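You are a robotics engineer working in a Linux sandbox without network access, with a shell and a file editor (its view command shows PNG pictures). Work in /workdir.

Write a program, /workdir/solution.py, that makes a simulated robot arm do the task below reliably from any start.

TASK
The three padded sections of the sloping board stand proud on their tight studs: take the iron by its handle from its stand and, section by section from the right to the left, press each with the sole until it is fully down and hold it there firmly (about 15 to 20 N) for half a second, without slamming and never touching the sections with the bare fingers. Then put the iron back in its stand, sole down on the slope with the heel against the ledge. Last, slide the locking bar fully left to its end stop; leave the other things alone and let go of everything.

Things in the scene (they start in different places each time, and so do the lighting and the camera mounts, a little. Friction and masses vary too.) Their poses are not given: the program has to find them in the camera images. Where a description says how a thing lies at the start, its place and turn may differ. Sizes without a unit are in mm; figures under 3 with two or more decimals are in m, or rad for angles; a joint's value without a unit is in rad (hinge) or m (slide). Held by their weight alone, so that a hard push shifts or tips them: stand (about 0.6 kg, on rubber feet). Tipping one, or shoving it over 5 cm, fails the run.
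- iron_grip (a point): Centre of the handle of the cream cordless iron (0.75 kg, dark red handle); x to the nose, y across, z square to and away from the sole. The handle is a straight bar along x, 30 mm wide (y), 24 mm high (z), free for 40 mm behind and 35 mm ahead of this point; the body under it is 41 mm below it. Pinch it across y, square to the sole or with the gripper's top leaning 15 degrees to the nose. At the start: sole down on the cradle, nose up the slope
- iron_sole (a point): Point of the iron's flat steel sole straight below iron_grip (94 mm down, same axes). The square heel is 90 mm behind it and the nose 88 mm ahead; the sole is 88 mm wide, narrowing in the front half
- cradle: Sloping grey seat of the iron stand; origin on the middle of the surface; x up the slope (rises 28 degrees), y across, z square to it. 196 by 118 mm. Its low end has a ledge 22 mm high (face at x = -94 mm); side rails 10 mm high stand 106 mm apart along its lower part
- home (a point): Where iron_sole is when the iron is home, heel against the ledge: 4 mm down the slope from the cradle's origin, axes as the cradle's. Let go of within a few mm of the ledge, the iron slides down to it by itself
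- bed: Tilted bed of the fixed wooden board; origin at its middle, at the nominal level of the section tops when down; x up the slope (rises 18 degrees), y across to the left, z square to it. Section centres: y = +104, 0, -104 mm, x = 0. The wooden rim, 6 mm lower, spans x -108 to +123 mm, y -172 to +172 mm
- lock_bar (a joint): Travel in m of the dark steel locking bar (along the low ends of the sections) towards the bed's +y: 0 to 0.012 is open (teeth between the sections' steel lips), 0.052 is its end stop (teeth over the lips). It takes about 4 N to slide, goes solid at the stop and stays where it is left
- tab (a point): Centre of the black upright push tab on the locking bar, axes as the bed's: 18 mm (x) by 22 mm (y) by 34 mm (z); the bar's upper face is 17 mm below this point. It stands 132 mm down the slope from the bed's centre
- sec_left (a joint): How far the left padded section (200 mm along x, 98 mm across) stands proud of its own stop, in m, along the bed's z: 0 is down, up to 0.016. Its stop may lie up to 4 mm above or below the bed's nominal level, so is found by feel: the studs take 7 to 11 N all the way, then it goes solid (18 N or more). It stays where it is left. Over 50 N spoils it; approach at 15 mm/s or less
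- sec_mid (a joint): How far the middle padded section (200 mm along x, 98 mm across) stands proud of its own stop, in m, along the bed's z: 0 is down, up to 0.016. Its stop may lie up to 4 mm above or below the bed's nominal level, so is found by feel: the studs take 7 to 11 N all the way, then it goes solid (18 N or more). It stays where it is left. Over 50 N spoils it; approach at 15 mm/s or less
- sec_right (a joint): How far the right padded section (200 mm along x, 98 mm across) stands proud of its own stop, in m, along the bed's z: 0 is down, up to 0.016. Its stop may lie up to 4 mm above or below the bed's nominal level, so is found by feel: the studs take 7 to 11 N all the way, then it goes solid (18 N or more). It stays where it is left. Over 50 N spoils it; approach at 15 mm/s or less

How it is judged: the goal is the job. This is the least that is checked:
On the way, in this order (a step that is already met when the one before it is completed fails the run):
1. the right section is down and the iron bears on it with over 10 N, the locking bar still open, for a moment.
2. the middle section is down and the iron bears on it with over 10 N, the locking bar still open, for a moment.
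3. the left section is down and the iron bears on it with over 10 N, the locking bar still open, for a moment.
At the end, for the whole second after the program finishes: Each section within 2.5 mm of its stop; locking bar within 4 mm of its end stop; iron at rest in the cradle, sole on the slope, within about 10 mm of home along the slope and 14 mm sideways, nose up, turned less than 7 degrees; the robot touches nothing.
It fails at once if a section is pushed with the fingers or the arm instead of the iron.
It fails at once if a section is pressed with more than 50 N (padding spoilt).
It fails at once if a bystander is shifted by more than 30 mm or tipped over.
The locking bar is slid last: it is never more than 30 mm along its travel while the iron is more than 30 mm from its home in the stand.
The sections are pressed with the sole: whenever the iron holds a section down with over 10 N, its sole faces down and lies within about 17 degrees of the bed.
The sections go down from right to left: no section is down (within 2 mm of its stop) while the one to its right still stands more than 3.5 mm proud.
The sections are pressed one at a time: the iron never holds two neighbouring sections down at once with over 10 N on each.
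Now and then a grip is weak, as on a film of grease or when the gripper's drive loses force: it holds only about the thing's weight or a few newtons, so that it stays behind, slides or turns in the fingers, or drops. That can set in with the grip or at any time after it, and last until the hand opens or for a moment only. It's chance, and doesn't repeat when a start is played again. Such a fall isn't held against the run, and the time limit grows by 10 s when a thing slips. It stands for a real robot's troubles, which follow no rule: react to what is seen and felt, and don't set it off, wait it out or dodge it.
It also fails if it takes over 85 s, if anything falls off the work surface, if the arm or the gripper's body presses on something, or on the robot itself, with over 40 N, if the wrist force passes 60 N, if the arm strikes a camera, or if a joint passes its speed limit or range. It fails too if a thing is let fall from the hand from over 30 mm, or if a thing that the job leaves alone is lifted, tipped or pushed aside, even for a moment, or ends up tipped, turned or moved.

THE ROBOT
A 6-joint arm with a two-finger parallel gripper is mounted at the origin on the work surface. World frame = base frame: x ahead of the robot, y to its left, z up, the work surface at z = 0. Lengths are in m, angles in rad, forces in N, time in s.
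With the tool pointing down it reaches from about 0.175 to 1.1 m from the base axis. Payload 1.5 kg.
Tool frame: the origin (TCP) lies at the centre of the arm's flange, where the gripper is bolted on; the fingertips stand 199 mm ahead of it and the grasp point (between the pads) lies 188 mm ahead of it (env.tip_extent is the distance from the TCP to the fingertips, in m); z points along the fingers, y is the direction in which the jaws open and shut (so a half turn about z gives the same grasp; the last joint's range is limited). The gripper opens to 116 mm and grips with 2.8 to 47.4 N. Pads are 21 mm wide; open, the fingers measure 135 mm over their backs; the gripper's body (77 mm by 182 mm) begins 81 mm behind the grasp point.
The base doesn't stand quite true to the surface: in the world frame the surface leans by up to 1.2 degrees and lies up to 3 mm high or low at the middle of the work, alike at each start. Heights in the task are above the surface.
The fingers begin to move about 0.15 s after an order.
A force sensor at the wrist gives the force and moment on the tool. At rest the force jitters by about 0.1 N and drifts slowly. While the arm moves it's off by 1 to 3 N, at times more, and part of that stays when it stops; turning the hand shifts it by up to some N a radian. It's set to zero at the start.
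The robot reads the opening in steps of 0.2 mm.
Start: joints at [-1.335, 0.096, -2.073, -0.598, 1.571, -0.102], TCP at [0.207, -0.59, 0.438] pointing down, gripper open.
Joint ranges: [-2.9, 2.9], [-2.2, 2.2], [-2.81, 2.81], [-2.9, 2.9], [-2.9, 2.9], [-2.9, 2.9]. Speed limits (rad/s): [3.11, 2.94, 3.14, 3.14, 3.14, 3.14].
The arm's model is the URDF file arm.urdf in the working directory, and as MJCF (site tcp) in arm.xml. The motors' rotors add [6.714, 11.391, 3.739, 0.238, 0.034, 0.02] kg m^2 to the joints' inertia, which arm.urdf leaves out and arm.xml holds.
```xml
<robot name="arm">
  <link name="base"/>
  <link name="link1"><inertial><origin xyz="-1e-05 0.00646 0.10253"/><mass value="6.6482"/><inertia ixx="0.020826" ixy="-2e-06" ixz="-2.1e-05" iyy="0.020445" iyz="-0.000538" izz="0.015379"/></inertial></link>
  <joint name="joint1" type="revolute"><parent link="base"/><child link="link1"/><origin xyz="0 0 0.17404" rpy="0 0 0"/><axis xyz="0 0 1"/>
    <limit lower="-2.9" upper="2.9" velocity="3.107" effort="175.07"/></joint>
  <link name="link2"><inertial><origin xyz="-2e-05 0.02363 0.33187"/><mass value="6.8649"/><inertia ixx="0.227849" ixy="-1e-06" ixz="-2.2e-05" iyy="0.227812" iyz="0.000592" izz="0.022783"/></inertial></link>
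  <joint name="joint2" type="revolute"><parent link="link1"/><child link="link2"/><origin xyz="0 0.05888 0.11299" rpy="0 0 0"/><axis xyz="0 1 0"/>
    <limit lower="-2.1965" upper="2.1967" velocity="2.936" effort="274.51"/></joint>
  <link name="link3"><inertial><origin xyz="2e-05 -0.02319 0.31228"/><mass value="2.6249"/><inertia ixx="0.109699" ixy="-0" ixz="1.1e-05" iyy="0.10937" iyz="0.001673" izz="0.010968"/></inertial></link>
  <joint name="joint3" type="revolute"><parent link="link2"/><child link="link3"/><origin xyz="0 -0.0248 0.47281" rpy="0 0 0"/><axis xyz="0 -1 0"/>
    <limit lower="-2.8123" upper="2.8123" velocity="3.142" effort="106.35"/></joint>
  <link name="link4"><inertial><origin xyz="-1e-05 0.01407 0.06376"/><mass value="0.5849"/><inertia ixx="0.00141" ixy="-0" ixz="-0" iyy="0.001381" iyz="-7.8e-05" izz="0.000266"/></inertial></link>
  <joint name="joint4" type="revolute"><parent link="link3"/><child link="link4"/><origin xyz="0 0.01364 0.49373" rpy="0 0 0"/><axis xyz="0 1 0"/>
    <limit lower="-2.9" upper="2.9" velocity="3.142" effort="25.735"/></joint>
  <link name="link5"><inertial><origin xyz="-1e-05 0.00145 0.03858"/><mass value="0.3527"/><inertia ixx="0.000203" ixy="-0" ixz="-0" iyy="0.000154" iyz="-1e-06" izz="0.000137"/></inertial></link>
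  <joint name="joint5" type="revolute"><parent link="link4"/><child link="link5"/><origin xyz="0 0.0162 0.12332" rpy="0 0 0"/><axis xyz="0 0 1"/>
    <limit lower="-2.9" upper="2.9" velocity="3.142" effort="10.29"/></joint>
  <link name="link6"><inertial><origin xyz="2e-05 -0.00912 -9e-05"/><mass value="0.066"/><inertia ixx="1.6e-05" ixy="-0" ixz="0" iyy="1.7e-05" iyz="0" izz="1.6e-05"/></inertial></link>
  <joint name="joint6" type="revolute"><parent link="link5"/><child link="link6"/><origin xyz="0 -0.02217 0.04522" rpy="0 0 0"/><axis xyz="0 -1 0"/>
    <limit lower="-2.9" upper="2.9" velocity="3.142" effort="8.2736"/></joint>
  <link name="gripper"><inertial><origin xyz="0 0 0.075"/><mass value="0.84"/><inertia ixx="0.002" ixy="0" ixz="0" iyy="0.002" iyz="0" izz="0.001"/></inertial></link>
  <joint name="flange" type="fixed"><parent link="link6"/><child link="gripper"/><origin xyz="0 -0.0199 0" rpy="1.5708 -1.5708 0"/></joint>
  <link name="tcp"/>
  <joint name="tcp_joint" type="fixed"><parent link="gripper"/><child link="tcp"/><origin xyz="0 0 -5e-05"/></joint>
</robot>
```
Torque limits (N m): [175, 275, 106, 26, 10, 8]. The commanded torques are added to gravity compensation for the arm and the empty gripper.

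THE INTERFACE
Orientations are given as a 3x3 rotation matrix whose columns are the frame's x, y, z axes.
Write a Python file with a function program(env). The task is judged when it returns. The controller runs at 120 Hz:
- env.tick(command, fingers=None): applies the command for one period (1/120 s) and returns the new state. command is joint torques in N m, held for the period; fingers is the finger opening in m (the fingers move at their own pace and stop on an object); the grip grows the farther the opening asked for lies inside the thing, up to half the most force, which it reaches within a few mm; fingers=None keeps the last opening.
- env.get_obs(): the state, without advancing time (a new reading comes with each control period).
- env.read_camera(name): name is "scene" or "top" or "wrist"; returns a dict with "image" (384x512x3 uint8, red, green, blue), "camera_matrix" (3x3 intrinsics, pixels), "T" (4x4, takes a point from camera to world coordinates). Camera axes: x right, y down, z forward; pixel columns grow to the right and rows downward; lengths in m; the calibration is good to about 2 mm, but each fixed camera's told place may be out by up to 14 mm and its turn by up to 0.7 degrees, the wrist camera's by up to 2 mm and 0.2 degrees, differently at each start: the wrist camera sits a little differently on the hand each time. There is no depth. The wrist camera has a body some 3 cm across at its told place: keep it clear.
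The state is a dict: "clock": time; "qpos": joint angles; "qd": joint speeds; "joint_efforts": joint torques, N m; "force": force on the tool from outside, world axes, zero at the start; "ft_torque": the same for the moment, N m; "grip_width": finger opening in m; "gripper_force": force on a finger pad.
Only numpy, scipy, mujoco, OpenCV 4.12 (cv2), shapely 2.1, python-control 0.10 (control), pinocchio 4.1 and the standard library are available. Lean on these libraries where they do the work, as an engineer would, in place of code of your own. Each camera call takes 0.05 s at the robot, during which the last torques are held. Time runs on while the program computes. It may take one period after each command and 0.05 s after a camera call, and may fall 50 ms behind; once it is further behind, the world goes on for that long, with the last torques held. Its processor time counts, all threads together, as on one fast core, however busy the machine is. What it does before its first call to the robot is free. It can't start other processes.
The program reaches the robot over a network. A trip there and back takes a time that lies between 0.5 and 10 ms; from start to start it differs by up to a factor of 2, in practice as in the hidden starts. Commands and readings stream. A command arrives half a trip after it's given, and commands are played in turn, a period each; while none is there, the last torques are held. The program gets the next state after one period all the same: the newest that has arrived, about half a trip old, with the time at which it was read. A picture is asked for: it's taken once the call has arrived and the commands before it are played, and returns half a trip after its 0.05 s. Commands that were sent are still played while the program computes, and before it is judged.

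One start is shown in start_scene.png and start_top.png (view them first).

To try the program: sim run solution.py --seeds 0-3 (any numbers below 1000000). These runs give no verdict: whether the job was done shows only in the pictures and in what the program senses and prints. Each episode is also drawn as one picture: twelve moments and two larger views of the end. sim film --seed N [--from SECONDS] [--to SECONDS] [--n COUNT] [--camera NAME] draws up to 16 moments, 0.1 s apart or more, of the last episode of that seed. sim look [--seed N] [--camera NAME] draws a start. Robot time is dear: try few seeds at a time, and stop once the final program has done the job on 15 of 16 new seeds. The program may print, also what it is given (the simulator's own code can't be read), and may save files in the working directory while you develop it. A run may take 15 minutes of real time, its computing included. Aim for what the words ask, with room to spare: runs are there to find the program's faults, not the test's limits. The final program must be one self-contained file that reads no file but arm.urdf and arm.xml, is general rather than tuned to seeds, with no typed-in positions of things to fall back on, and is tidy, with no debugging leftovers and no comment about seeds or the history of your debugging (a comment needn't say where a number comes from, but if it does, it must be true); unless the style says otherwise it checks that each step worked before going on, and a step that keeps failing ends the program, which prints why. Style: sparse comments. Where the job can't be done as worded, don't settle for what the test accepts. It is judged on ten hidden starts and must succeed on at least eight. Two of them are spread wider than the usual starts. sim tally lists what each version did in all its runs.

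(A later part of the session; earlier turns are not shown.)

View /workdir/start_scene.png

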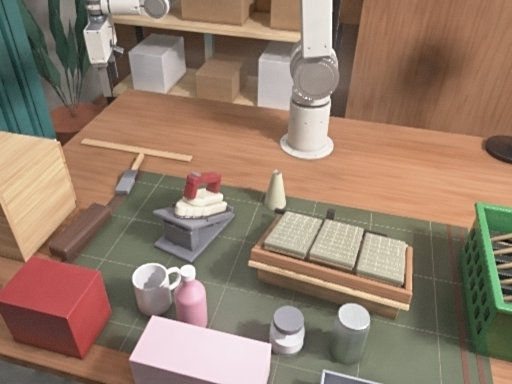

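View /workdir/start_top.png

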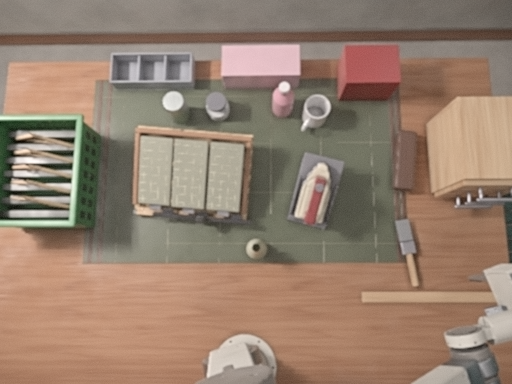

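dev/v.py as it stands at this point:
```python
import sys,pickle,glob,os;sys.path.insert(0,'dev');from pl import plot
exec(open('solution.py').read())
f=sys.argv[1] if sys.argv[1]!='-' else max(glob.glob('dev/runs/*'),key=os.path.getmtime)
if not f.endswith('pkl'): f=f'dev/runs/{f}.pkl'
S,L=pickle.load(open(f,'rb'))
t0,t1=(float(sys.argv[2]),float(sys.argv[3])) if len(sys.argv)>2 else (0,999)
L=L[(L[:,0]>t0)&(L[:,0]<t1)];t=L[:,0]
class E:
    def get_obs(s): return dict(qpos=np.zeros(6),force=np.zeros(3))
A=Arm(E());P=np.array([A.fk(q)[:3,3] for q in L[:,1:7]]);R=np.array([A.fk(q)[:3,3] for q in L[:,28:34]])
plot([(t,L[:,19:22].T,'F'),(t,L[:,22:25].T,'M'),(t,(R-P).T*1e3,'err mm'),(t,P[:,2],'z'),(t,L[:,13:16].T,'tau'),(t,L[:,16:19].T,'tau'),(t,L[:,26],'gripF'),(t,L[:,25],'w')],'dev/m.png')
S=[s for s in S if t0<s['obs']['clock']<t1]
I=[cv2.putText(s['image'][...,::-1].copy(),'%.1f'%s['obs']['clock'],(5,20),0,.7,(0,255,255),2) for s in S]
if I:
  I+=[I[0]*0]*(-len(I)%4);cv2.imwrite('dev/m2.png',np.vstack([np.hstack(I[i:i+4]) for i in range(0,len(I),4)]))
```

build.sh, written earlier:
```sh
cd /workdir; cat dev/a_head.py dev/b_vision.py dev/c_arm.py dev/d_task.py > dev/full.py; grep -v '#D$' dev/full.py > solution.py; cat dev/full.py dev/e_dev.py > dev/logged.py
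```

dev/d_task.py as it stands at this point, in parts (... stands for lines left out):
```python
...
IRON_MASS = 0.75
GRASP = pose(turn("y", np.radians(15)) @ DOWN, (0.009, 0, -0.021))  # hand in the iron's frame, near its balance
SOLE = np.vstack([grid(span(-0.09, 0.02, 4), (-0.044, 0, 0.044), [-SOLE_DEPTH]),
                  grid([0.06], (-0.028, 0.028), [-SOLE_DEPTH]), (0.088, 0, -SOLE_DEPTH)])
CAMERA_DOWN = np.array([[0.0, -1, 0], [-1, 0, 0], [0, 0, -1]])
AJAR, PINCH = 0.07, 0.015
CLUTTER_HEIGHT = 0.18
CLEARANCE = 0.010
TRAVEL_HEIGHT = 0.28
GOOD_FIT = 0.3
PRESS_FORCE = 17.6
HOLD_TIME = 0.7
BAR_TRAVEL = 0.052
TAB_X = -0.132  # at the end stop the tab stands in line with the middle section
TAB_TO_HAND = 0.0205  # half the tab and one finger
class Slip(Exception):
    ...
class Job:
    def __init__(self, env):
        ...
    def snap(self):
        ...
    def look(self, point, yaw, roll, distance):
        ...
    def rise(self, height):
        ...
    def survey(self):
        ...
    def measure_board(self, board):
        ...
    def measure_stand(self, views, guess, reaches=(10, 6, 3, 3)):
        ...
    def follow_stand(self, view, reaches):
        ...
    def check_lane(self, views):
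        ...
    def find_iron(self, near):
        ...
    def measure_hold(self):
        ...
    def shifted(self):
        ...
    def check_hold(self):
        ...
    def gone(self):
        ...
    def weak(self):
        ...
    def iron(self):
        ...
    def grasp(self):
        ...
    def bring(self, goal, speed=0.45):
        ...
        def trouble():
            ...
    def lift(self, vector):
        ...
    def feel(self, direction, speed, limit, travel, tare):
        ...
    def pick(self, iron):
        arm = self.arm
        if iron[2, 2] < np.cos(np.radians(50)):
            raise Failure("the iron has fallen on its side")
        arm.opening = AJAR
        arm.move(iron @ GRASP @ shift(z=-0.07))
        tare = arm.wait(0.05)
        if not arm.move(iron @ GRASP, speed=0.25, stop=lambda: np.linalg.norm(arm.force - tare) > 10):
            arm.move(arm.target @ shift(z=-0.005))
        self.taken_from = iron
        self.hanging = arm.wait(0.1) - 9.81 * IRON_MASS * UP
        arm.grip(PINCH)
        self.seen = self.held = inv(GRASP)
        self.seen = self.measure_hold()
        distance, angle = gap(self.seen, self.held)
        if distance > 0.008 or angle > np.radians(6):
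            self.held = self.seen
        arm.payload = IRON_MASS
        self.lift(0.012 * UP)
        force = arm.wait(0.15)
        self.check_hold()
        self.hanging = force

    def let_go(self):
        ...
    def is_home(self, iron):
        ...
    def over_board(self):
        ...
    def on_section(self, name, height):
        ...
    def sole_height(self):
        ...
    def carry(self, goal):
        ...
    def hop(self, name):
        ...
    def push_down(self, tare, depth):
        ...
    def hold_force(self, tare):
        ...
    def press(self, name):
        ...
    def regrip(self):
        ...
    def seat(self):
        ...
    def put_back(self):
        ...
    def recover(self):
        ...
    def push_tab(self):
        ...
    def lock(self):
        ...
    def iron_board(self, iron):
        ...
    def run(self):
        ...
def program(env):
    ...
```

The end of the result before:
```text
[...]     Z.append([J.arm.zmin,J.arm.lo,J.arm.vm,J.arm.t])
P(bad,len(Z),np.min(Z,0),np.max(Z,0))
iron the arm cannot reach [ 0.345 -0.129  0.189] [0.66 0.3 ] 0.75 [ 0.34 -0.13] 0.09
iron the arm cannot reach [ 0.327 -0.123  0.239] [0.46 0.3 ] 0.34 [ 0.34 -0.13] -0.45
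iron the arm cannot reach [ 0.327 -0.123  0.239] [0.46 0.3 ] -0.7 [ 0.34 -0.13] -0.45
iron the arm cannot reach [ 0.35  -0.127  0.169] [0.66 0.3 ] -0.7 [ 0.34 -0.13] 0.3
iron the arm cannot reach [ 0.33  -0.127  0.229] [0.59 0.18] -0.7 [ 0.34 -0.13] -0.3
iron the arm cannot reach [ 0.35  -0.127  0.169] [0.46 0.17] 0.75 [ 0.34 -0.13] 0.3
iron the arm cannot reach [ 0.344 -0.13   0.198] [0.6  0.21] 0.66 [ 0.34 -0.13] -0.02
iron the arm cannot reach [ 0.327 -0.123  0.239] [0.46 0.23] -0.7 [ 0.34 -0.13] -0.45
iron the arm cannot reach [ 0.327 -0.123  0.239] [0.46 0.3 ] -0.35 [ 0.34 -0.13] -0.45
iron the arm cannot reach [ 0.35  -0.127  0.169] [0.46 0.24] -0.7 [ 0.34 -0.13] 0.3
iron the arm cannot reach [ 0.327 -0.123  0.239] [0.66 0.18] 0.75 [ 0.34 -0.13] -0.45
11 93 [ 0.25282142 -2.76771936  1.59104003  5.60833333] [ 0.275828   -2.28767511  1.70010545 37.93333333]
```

```bash
cd /workdir && sim run dev/logged.py --seeds 15-16 | grep -v "  hold" | cut -c1-200; cat dev/f_inject.py
```

```text
seed 15: ran (49.08 s, 0.52 s of it while the program computed)
  peaks (forces smoothed over 0.04 s; joint_speed as a share of its limit): {'wrist_N': 14.97, 'joint_speed': 0.55}
  printed:
    spot [592.7  62.6  97.    6.7 -18.   -0. ] 0.7245582169531382 [ 446.9 -357.5  150.    -8.3  -28.    -0. ] 0.7397153099938666
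    bed [ 3.1  1.4 -0.6  0.4  0.3 -0.4] [592.7  58.3 100.    7.1 -17.7  -0.5] 0.9583333333333334 [ 0.0014  0.0013 -0.0027]
    iron [ 444.6 -359.5  147.9   -8.2  -27.8   -0.6] [ 444.1 -358.8  150.4   -8.7  -27.8   -0.4] 0.5215889464594128
    stand [ 1.8  1.4  0.1 -0.5  0.  -0. ] 0.6708860759493671
    lane 9075 2 0 0 False
    carry True [0.028 0.   ]
    Slip at 13 s: the iron has moved in the fingers.
       held 18.1 {1: 14.0, -1: 20.0}
    right top 1.4 stop -17.7 True False
    The right section is down.
       held 16.6 {1: 26.0, -1: 20.0}
    middle top 1.3 stop -14.3 True False
    The middle section is down.
       held 17.3 {1: 14.0, -1: 20.0}
    left top -2.7 stop -21.9 True False
    The left section is down.
    carry True [0.     0.0127]
    stand [ 0.7 -3.1  0.2  1.5  0.  -0. ] 0.5027932960893855
    seat [ 6.9  0.4 -2.8 -0.2  0.2 -0.2]
    seat [-1.3  0.3 -2.9  0.1  0.3 -0.2]
    let go [-2.4  2.  -0.1  0.8  0.1 -0. ] 0.5376884422110553
    The iron is back in its stand.
    bar 0.0020859500016216816 14.004249196140593 6
    The locking bar is at its end stop.
    Done.
    dev/runs/00686b.pkl
seed 16: ran (47.59 s, 0.55 s of it while the program computed)
  peaks (forces smoothed over 0.04 s; joint_speed as a share of its limit): {'wrist_N': 13.67, 'joint_speed': 0.55}
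  printed:
    spot [584.5 108.2  97.   -2.1 -18.    0. ] 0.7118526989364388 [ 524.9 -366.8  150.     4.1  -28.    -0. ] 0.7199438614334874
    bed [-1.9  1.3  2.3  0.4  0.2 -0.2] [592.4 118.7  99.8  -1.8 -17.8  -0.3] 0.9807692307692307 [ 0.0011 -0.0021  0.001 ]
    iron [ 532.6 -352.1  143.4    3.9  -27.7   -0.3] [ 530.5 -353.4  150.2    3.4  -27.7   -0.1] 0.5531197301854974
    stand [ 1.6  0.7  0.1 -0.2  0.  -0. ] 0.5535055350553506
    lane 10791 18 11 11 (array([ 0.6455, -0.2394,  0.06  ]), array([ 0.6875, -0.1134,  0.13  ]))
    carry True [0.0279 0.0129]
       held 16.4 {1: 23.0, -1: 23.0}
    right top 1.1 stop -11.9 True False
    The right section is down.
       held 16.9 {1: 23.0, -1: 23.0}
    middle top -2.1 stop -10.5 True False
    The middle section is down.
       held 16.9 {1: 23.0, -1: 23.0}
    left top 1.0 stop -11.8 True False
    The left section is down.
    carry True [0.0067 0.0112]
    stand [ 0.6 -3.4  0.1  1.7  0.  -0. ] 0.4540540540540541
    seat [ 6.1 -0.2 -0.  -0.  -0.  -0.1]
    seat [-0.9 -0.6 -0.1  0.8  0.   0.1]
    let go [-1.9 -0.  -0.1  0.5  0.2 -0. ] 0.6666666666666666
    The iron is back in its stand.
    bar -0.00013417872384044113 14.17155101988812 6
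    The locking bar is at its end stop.
    Done.
    dev/runs/2b11ad.pkl
seed 15 drawn, picture: /workdir/pics/film_28_15.png
seed 16 drawn, picture: /workdir/pics/film_28_16.png
2 run

# dev only: emulate a weak grip by asking for an opening barely inside the handle
MODE=open('dev/mode').read().split()
_state=dict(on=None,done=False)
_step=Arm.step
class _Env:
    def __init__(s,e): s.e=e
    def __getattr__(s,n): return getattr(s.e,n)
    def fake(s,o):
        if _state['on'] is not None and not _state['done']: _state['f']=o['gripper_force'];o=dict(o,gripper_force=23.7 if o['gripper_force']>.1 else 0)
        return o
    def get_obs(s): return s.fake(s.e.get_obs())
    def tick(s,t,f):
        now=s.e.get_obs()['clock']
        if _state['on'] is not None and not _state['done'] and now>_state['on']:
            if f>.04: _state['done']=True;print('INJ off',now,_state.get('f'))
            else:
                c=_state.setdefault('c',float(MODE[5]))
                if now>_state['on']+.25: _state['c']=np.clip(c+1.5e-6*(_state.get('f',3)-float(MODE[3]))*(4 if _state.get('f',3)<1.5 else 1),.028,.031) if s.e.get_obs()['grip_width']>.028 else 0
                f=_state['c']
                if now>_state['on']+float(MODE[4]): _state['done']=True;print('INJ over')
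        return s.fake(s.e.tick(t,f))
_init=Job.__init__
def init(s,env): _init(s,_Env(env))
Job.__init__=init
def wrap(name,n,delay):
    fn=getattr(Job,name);c=[0]
    def g(s,*a,**k):
        c[0]+=1
        if c[0]==n: _state['on']=s.arm.clock+delay;print('INJ on',_state['on'])
        return fn(s,*a,**k)
    setattr(Job,name,g)
wrap(MODE[0],int(MODE[1]),float(MODE[2]))
```

```bash
cd /workdir && export OMP_NUM_THREADS=1; python dev/v.py 00686b 10 49 >/dev/null 2>&1; ls -la dev/m.png dev/m2.png
```

View /workdir/dev/m.png

View /workdir/pics/film_28_15.png

```text
-rw-r--r-- 1 agent agent  112198 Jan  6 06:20 dev/m.png
-rw-r--r-- 1 agent agent 5810274 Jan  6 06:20 dev/m2.png
```

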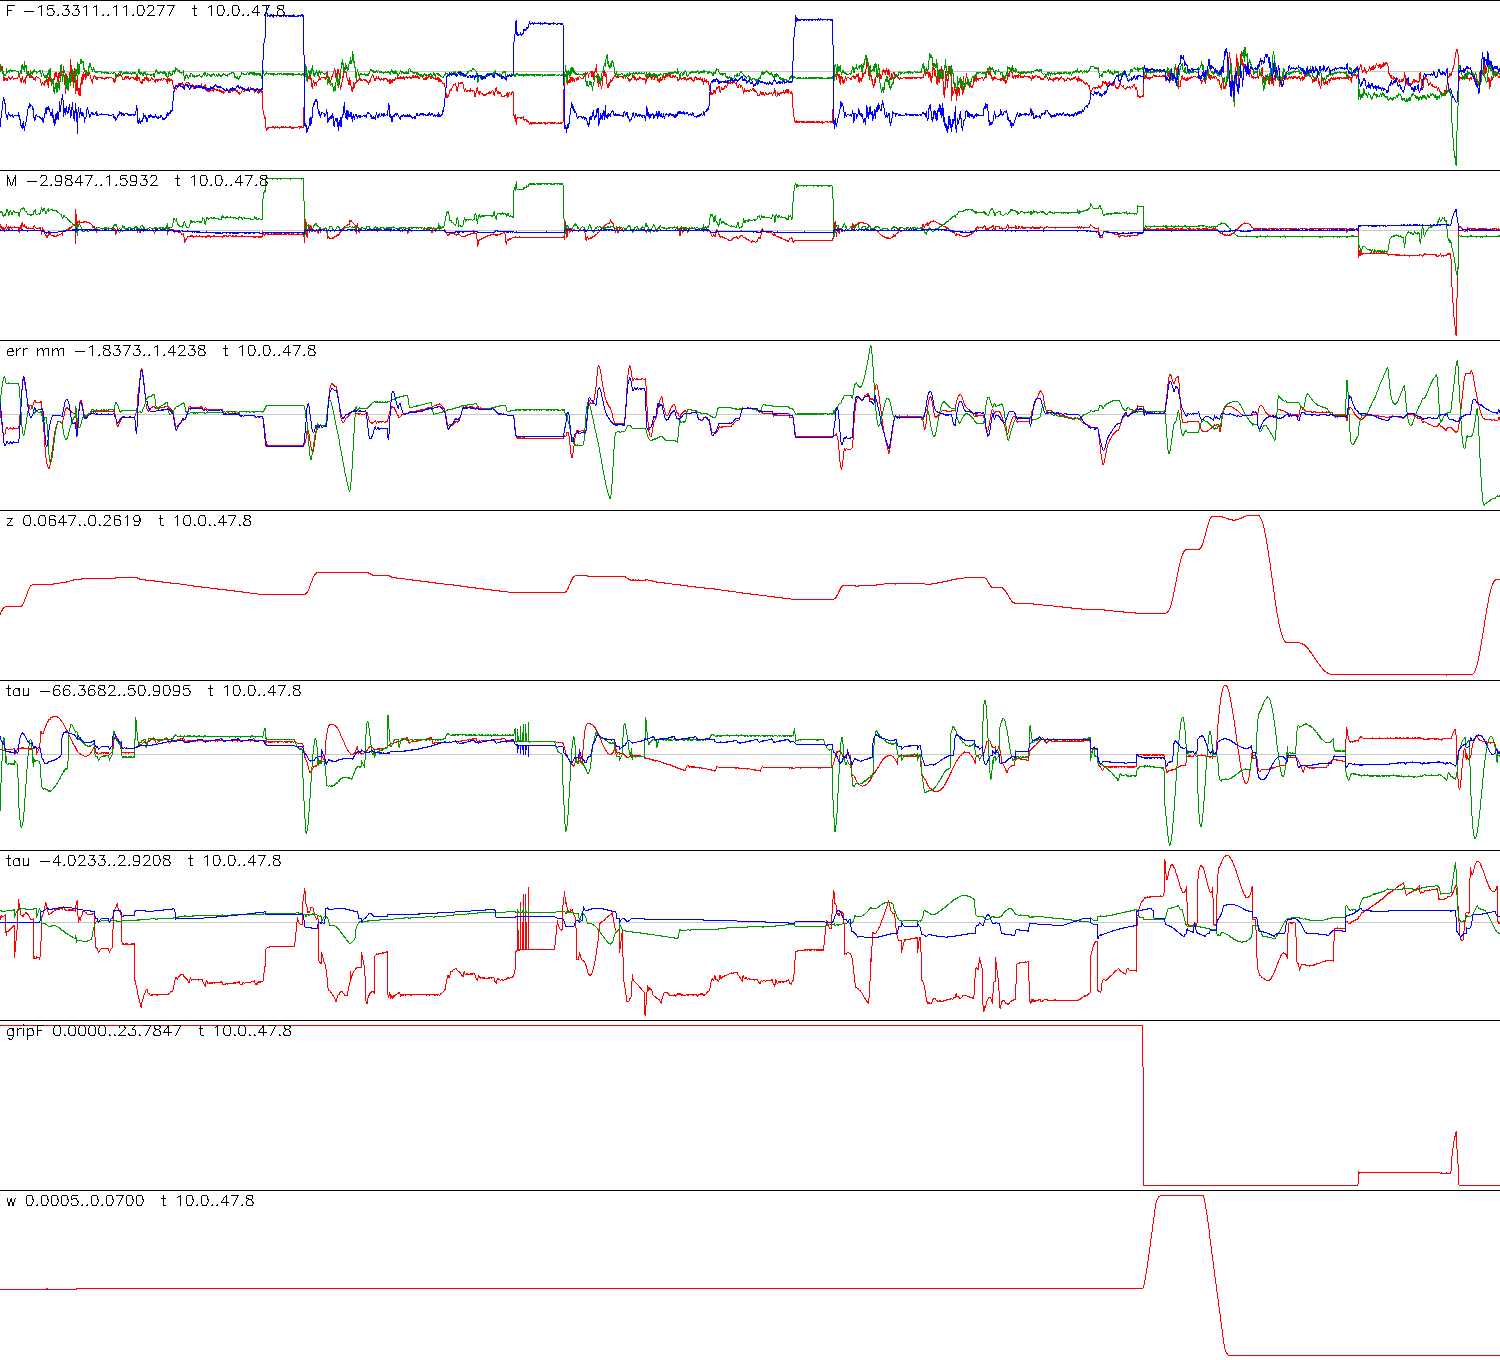

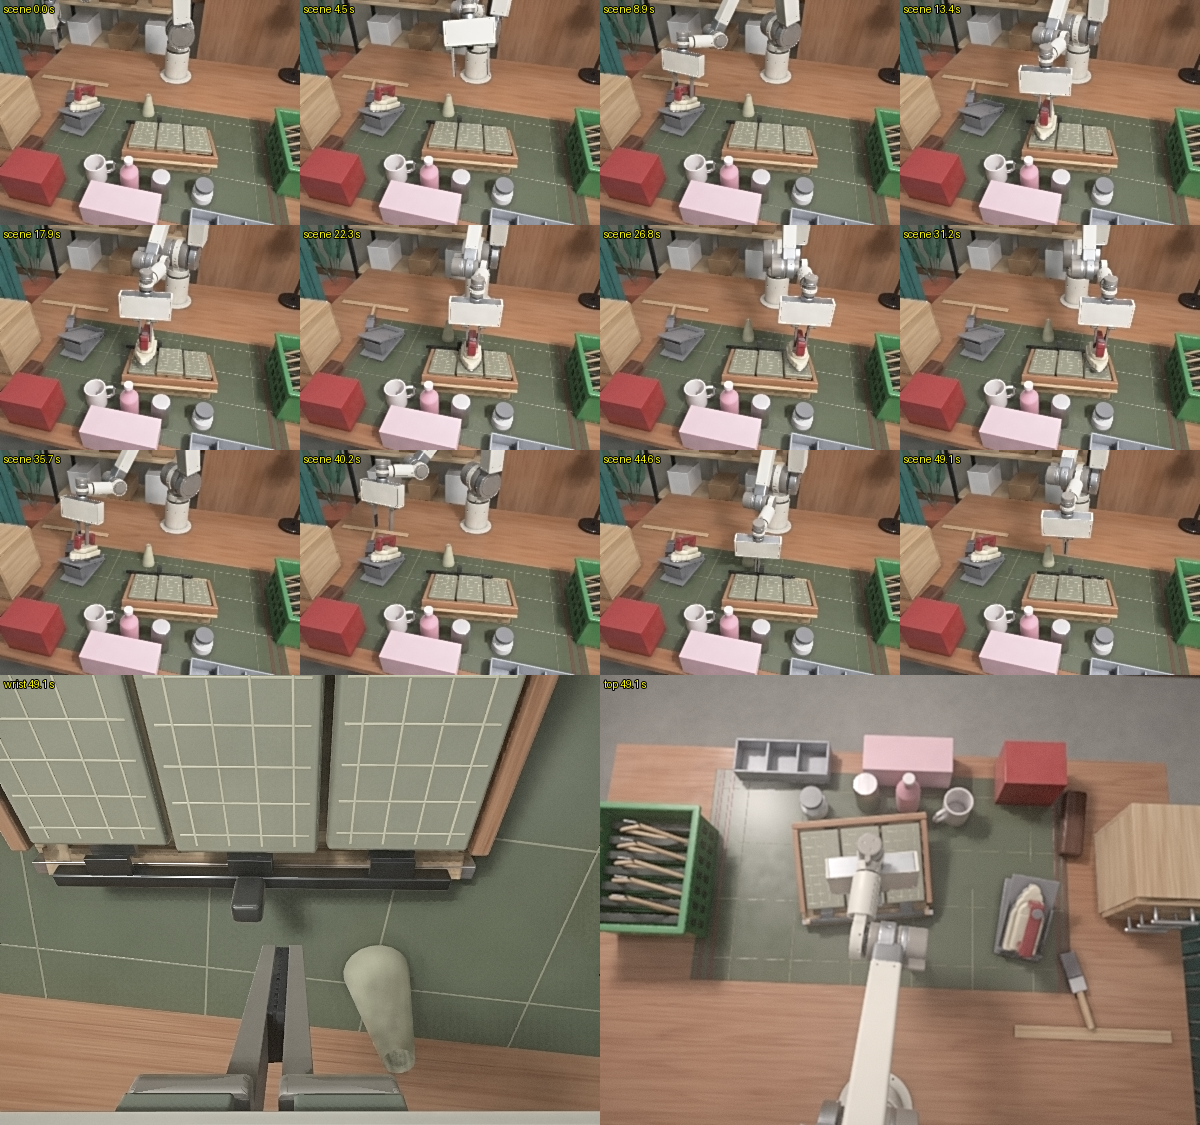

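```bash
cd /workdir && cat dev/logged.py dev/f_inject.py > dev/inj.py && echo "push_down 2 1.0 2.8 99 0.0297" > dev/mode && sim run dev/inj.py --seeds 17 | grep -v "  hold" | cut -c1-170; echo "bring 3 0.25 1.0 99 0.02995" > dev/mode && sim run dev/inj.py --seeds 18 | grep -v "  hold" | cut -c1-170
```

```text
seed 17: ran (51.25 s, 0.74 s of it while the program computed)
  peaks (forces smoothed over 0.04 s; joint_speed as a share of its limit): {'wrist_N': 13.56, 'joint_speed': 0.55}
  printed:
    spot [550.8  99.2  97.    0.5 -18.    0. ] 0.7243114974338571 [ 541.7 -290.9  150.    -0.9  -28.     0. ] 0.7483766046855418
    bed [ 0.8  1.3 -1.6  0.1  0.2 -0.4] [567.6  87.4  99.    0.9 -17.8  -0.4] 0.9871794871794872 [ 0.0053 -0.0072  0.0018]
    iron [ 559.1 -304.6  150.3   -0.9  -27.8   -0.5] [ 558.3 -303.7  149.3   -2.3  -27.8    0.2] 0.6848591549295775
    stand [ 1.8 -0.3  0.1 -0.4  0.  -0. ] 0.6752136752136753
    lane 7304 136 136 136 (array([ 0.6628, -0.2124,  0.081 ]), array([ 0.6908, -0.1564,  0.13  ]))
    carry False [0.1543 0.1041]
       held 16.7 {1: 26.0, -1: 23.0}
    right top 5.3 stop -11.9 True False
    The right section is down.
    INJ on 22.6917
       held 16.7 {1: 14.0, -1: 20.0}
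    middle top -7.2 stop -14.1 True False
    The grip has given way; gripping afresh.
    INJ off 25.375 6.4467350573977455
    The middle section is down.
       held 17.2 {1: 23.0, -1: 20.0}
    left top 1.8 stop -10.6 True True
    The left section is down.
    carry False [0.1191 0.1374]
    stand [ 0.2 -1.1  0.9  0.2 -0.  -0. ] 0.7622377622377622
    seat [ 8.  -0.8  2.6  0.4  0.9  0.7]
    seat [-1.2 -0.8  2.4  0.6  1.   0.7]
    let go [-2.8  0.7 -0.   0.5 -0.3 -0.1] 0.6339522546419099
    The iron is back in its stand.
    bar -2.5644785467831416e-05 14.114119910664133 6
    The locking bar is at its end stop.
    Done.
    dev/runs/8dbc30.pkl
seed 17 drawn, picture: /workdir/pics/film_29_17.png
1 run
seed 18: ran (34.66 s, 0.72 s of it while the program computed)
  peaks (forces smoothed over 0.04 s; joint_speed as a share of its limit): {'wrist_N': 11.77, 'joint_speed': 0.54}
  printed:
    spot [547.4  96.7  97.  -20.2 -18.   -0. ] 0.7668244211233286 [ 469.8 -219.1  150.    -1.2  -28.    -0. ] 0.817673204788884
    bed [ 3.6  3.2  3.2  0.1  0.  -0.3] [543.2  91.4 101.5 -20.2 -18.   -0.3] 0.9615384615384616 [ 0.0028 -0.0036  0.0009]
    iron [ 464.9 -229.6  149.    -2.1  -27.9   -0.3] [ 465.8 -228.6  147.7   -3.2  -27.9    0.2] 0.4974271012006861
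    stand [ 2.  -0.4  0.2 -0.1  0.   0. ] 0.721030042918455
    lane 3960 1 0 0 False
    carry True [0.0734 0.0073]
    INJ on 11.4333
    Slip at 12 s: the iron has met something.
    right top 2.8 stop -65.8 False True
    The grip has given way; gripping afresh.
    INJ off 24.0583 0.0
    Slip at 25 s: the iron is not in the fingers.
    let go [-5.2  8.2  0.   0.2  0.1 -0. ] 0.18543046357615894
    found None 0.0
    found [262.9  79.6  93.5 -21.2  -0.5  -0.3] 0.5447154471544715
    Stopped: the arm cannot reach [0.276 0.074 0.093].
    dev/runs/10cc4c.pkl
seed 18 drawn, picture: /workdir/pics/film_30_18.png
1 run
```

```bash
cd /workdir && sim film --seed 18 --from 11.2 --to 14 --n 16; export OMP_NUM_THREADS=1; python dev/v.py 10cc4c 10 27 >/dev/null 2>&1
```

View /workdir/pics/film_30_18.png

```text
picture: /workdir/pics/part_2_18.png
```

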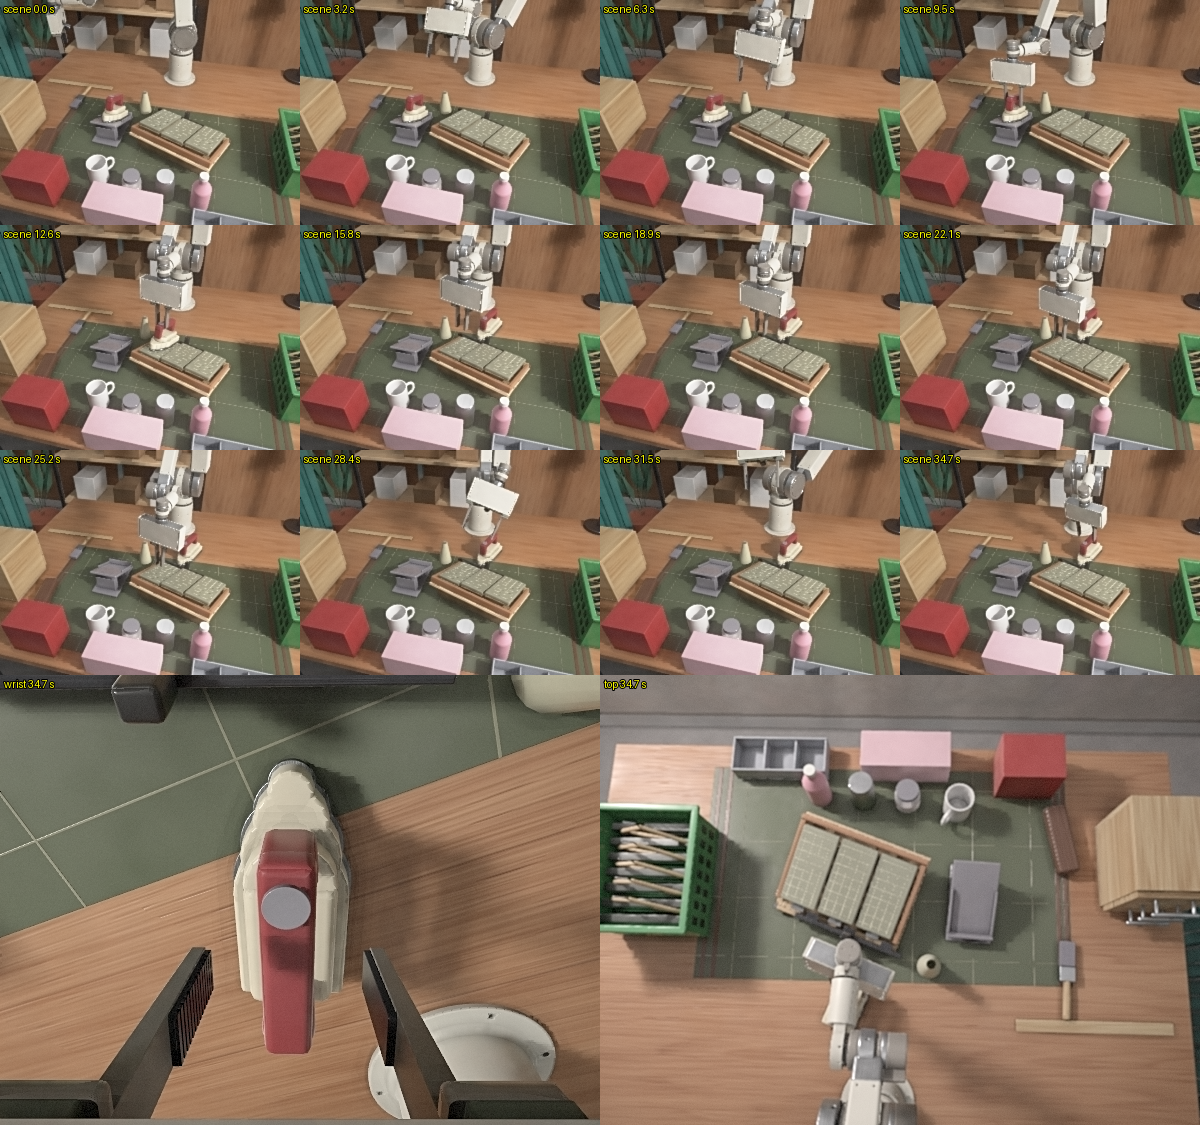

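```bash
cd /workdir && python - <<'E'
p='dev/d_task.py'; s=open(p).read()
old=s[s.index("        arm.opening = AJAR\n        arm.move(iron @ GRASP @ shift(z=-0.07))"):s.index("        self.taken_from = iron")]
print(old)
new="""        for lean in np.radians((0, 8, 16, 24, 30)):  # further over where the arm would fold too tightly
            hand = iron @ GRASP @ pose(turn("y", -lean))
            if all(arm.reaches(shift(x=-0.003) @ hand @ shift(z=z)) for z in (-0.07, 0)):
                break
        arm.opening = AJAR
        arm.move(hand @ shift(z=-0.07))
        tare = arm.wait(0.05)
        if not arm.move(hand, speed=0.25, stop=lambda: np.linalg.norm(arm.force - tare) > 10):
            arm.move(arm.target @ shift(z=-0.005))
"""
s=s.replace(old,new)
assert "self.seen = self.held = inv(GRASP)" in s
s=s.replace("self.seen = self.held = inv(GRASP)","self.seen = self.held = inv(hand) @ iron")
open(p,'w').write(s)
p='dev/f_inject.py'; s=open(p).read()
s=s.replace("(4 if _state.get('f',3)<1.5 else 1),.028,.031)","(40 if _state.get('f',3)<.05 else 4 if _state.get('f',3)<1.5 else 1),.027,.031)")
open(p,'w').write(s)
E
sh dev/build.sh; export OMP_NUM_THREADS=1
cat > dev/t12.py <<'E'
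exec(open('dev/t11.py').read().split('bad=0')[0])
Job.measure_hold=lambda s:s.seen
B=pose(turn('ZY',(-.35,-BED_SLOPE)),(.543,.091,.1));H=pose(turn('ZY',(0,-CRADLE_SLOPE)),(.465,-.23,.15))
for r in (.17,.19,.21,.23,.25,.27,.29,.32,.35):
  out=[]
  for yaw in (-1.2,-.8,-.4,0,.4,.8,1.2,1.6):
    J=Job.__new__(Job);J.arm=Arm(E());J.tip=.0113;J.wrist_mount=MOUNT;J.bed=B;J.home=H;J.tops=dict.fromkeys(SECTIONS,0.);J.to_press=list(SECTIONS);J.held=J.view=None;J.lane_clear=1
    I=pose(turn('z',yaw),(r*np.cos(.3),r*np.sin(.3),.094))
    try:
        st='L';J.rise(.33);J.look(I[:3,3],.3,.15,.48);st='P';J.pick(I);l=np.degrees(gap(J.held,inv(GRASP))[1]);st='C';J.carry(J.on_section('right',.01));out.append('%2.0f'%l)
    except Failure as e: out.append(' '+st)
  P(r,out)
E
python dev/t12.py; python dev/t11.py | tail -12
```

```text
        arm.opening = AJAR
        arm.move(iron @ GRASP @ shift(z=-0.07))
        tare = arm.wait(0.05)
        if not arm.move(iron @ GRASP, speed=0.25, stop=lambda: np.linalg.norm(arm.force - tare) > 10):
            arm.move(arm.target @ shift(z=-0.005))

0.17 [' P', ' P', '30', '24', '24', '30', ' P', ' P']
0.19 [' P', '30', '24', '24', '24', '24', '30', ' P']
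0.21 [' P', '30', '24', '16', '16', '16', '24', ' P']
0.23 [' P', '24', '16', '16', '16', '16', '24', ' P']
0.25 [' P', '24', '16', ' 8', ' 8', ' 8', '16', '30']
0.27 ['30', '16', ' 8', ' 8', ' 8', ' 8', '16', '24']
0.29 ['24', ' 8', ' 8', ' 0', ' 0', ' 0', ' 8', '24']
0.32 ['16', ' 0', ' 0', ' 0', ' 0', ' 0', ' 0', ' 8']
0.35 [' 0', ' 0', ' 0', ' 0', ' 0', ' 0', ' 0', ' 0']
iron the arm cannot reach [ 0.363 -0.128  0.16 ] [0.66 0.3 ] 0.75 [ 0.34 -0.13] 0.09
iron the arm cannot reach [ 0.361 -0.14   0.171] [0.46 0.3 ] 0.34 [ 0.34 -0.13] -0.45
iron the arm cannot reach [ 0.361 -0.14   0.171] [0.46 0.3 ] -0.7 [ 0.34 -0.13] -0.45
iron the arm cannot reach [ 0.36  -0.124  0.151] [0.66 0.3 ] -0.7 [ 0.34 -0.13] 0.3
iron the arm cannot reach [ 0.362 -0.137  0.171] [0.59 0.18] -0.7 [ 0.34 -0.13] -0.3
iron the arm cannot reach [ 0.36  -0.124  0.151] [0.46 0.17] 0.75 [ 0.34 -0.13] 0.3
iron the arm cannot reach [ 0.363 -0.13   0.164] [0.6  0.21] 0.66 [ 0.34 -0.13] -0.02
iron the arm cannot reach [ 0.361 -0.14   0.171] [0.46 0.23] -0.7 [ 0.34 -0.13] -0.45
iron the arm cannot reach [ 0.361 -0.14   0.171] [0.46 0.3 ] -0.35 [ 0.34 -0.13] -0.45
iron the arm cannot reach [ 0.36  -0.124  0.151] [0.46 0.24] -0.7 [ 0.34 -0.13] 0.3
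iron the arm cannot reach [ 0.361 -0.14   0.171] [0.66 0.18] 0.75 [ 0.34 -0.13] -0.45
11 93 [ 0.25282142 -2.76835358  1.59104003 17.49166667] [ 0.275828   -2.28767511  1.70010545 37.94166667]
```

```bash
cd /workdir && cat dev/logged.py dev/f_inject.py > dev/inj.py && echo "bring 3 0.25 1.0 99 0.02995" > dev/mode && sim run dev/inj.py --seeds 18 | grep -v "  hold" | cut -c1-170
```

```text
seed 18: ran (65.17 s, 0.75 s of it while the program computed)
  peaks (forces smoothed over 0.04 s; joint_speed as a share of its limit): {'wrist_N': 18.18, 'joint_speed': 0.54}
  printed:
    spot [547.4  96.7  97.  -20.2 -18.   -0. ] 0.7668244211233286 [ 469.8 -219.1  150.    -1.2  -28.    -0. ] 0.817673204788884
    bed [ 4.2  3.3  3.1 -0.1  0.  -0.3] [543.2  91.4 101.5 -20.2 -18.   -0.3] 0.9647435897435898 [ 0.0028 -0.0036  0.0009]
    iron [ 464.9 -229.2  149.4   -2.2  -27.9   -0.3] [ 465.8 -228.6  147.7   -3.1  -27.9    0.2] 0.4939965694682676
    stand [ 2.  -0.2  0.2 -0.2  0.   0. ] 0.7081545064377682
    lane 3949 2 0 0 False
    carry True [0.0733 0.0072]
    INJ on 11.5083
    Slip at 12 s: the iron has met something.
    Slip at 14 s: the iron is not in the fingers.
    INJ off 14.0083 0.0
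    let go [-5.7  9.1  0.   1.   0.1  0. ] 0.13839285714285715
    found None 0.0
    found [261.3  78.6  92.8 -20.1  -0.4  -0. ] 0.5233415233415234
    carry False [0.2015 0.1038]
       held 16.2 {1: 14.0, -1: 23.0}
    right top 2.8 stop -12.7 True False
    The right section is down.
       held 16.9 {1: 14.0, -1: 23.0}
    middle top -3.6 stop -19.7 True False
    The middle section is down.
       held 18.8 {1: 14.0, -1: 20.0}
    left top 0.9 stop -13.6 True False
    The left section is down.
    carry True [0.0066 0.0432]
    stand [-0.4 -2.6  0.3  1.3  0.  -0. ] 0.46408839779005523
    seat [ 7.9  0.2  0.7  0.2  0.9 -0.3]
    seat [-1.1 -0.1  0.6  0.3  1.  -0.3]
    let go [-2.4 -0.4  0.2  0.4  0.1 -0. ] 0.5475
    The iron is back in its stand.
    bar -0.00025149729917138194 17.1514386888289 6
    The locking bar is at its end stop.
    Done.
    dev/runs/59be92.pkl
seed 18 drawn, picture: /workdir/pics/film_31_18.png
1 run
```

View /workdir/pics/film_31_18.png

```bash
cd /workdir && export OMP_NUM_THREADS=1; python dev/v.py 59be92 22 52 >/dev/null 2>&1; echo ok
```

View /workdir/dev/m.png

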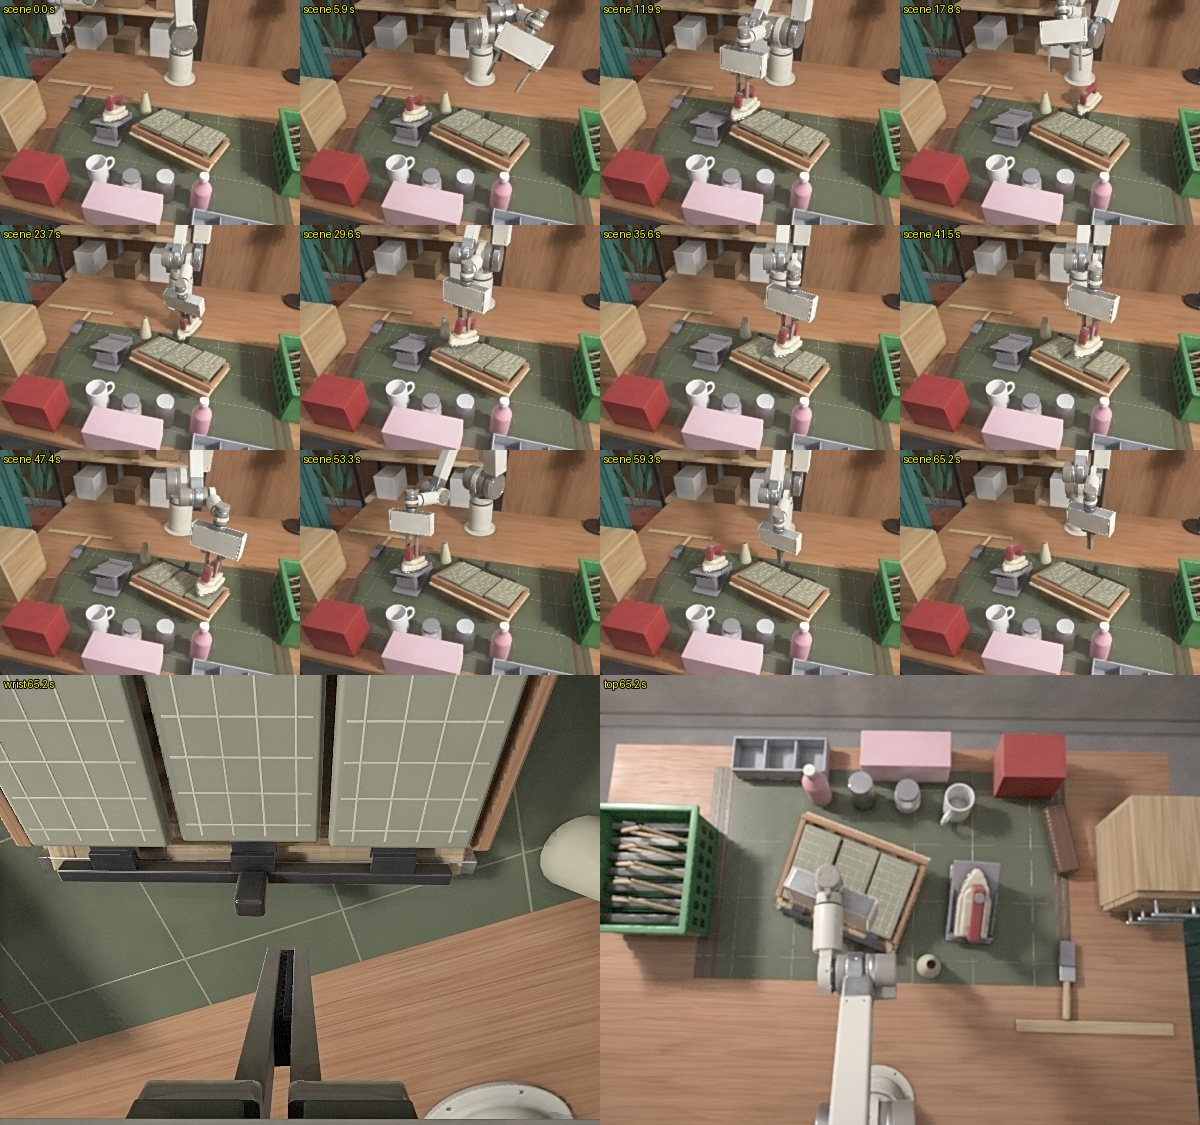

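```text
ok
```

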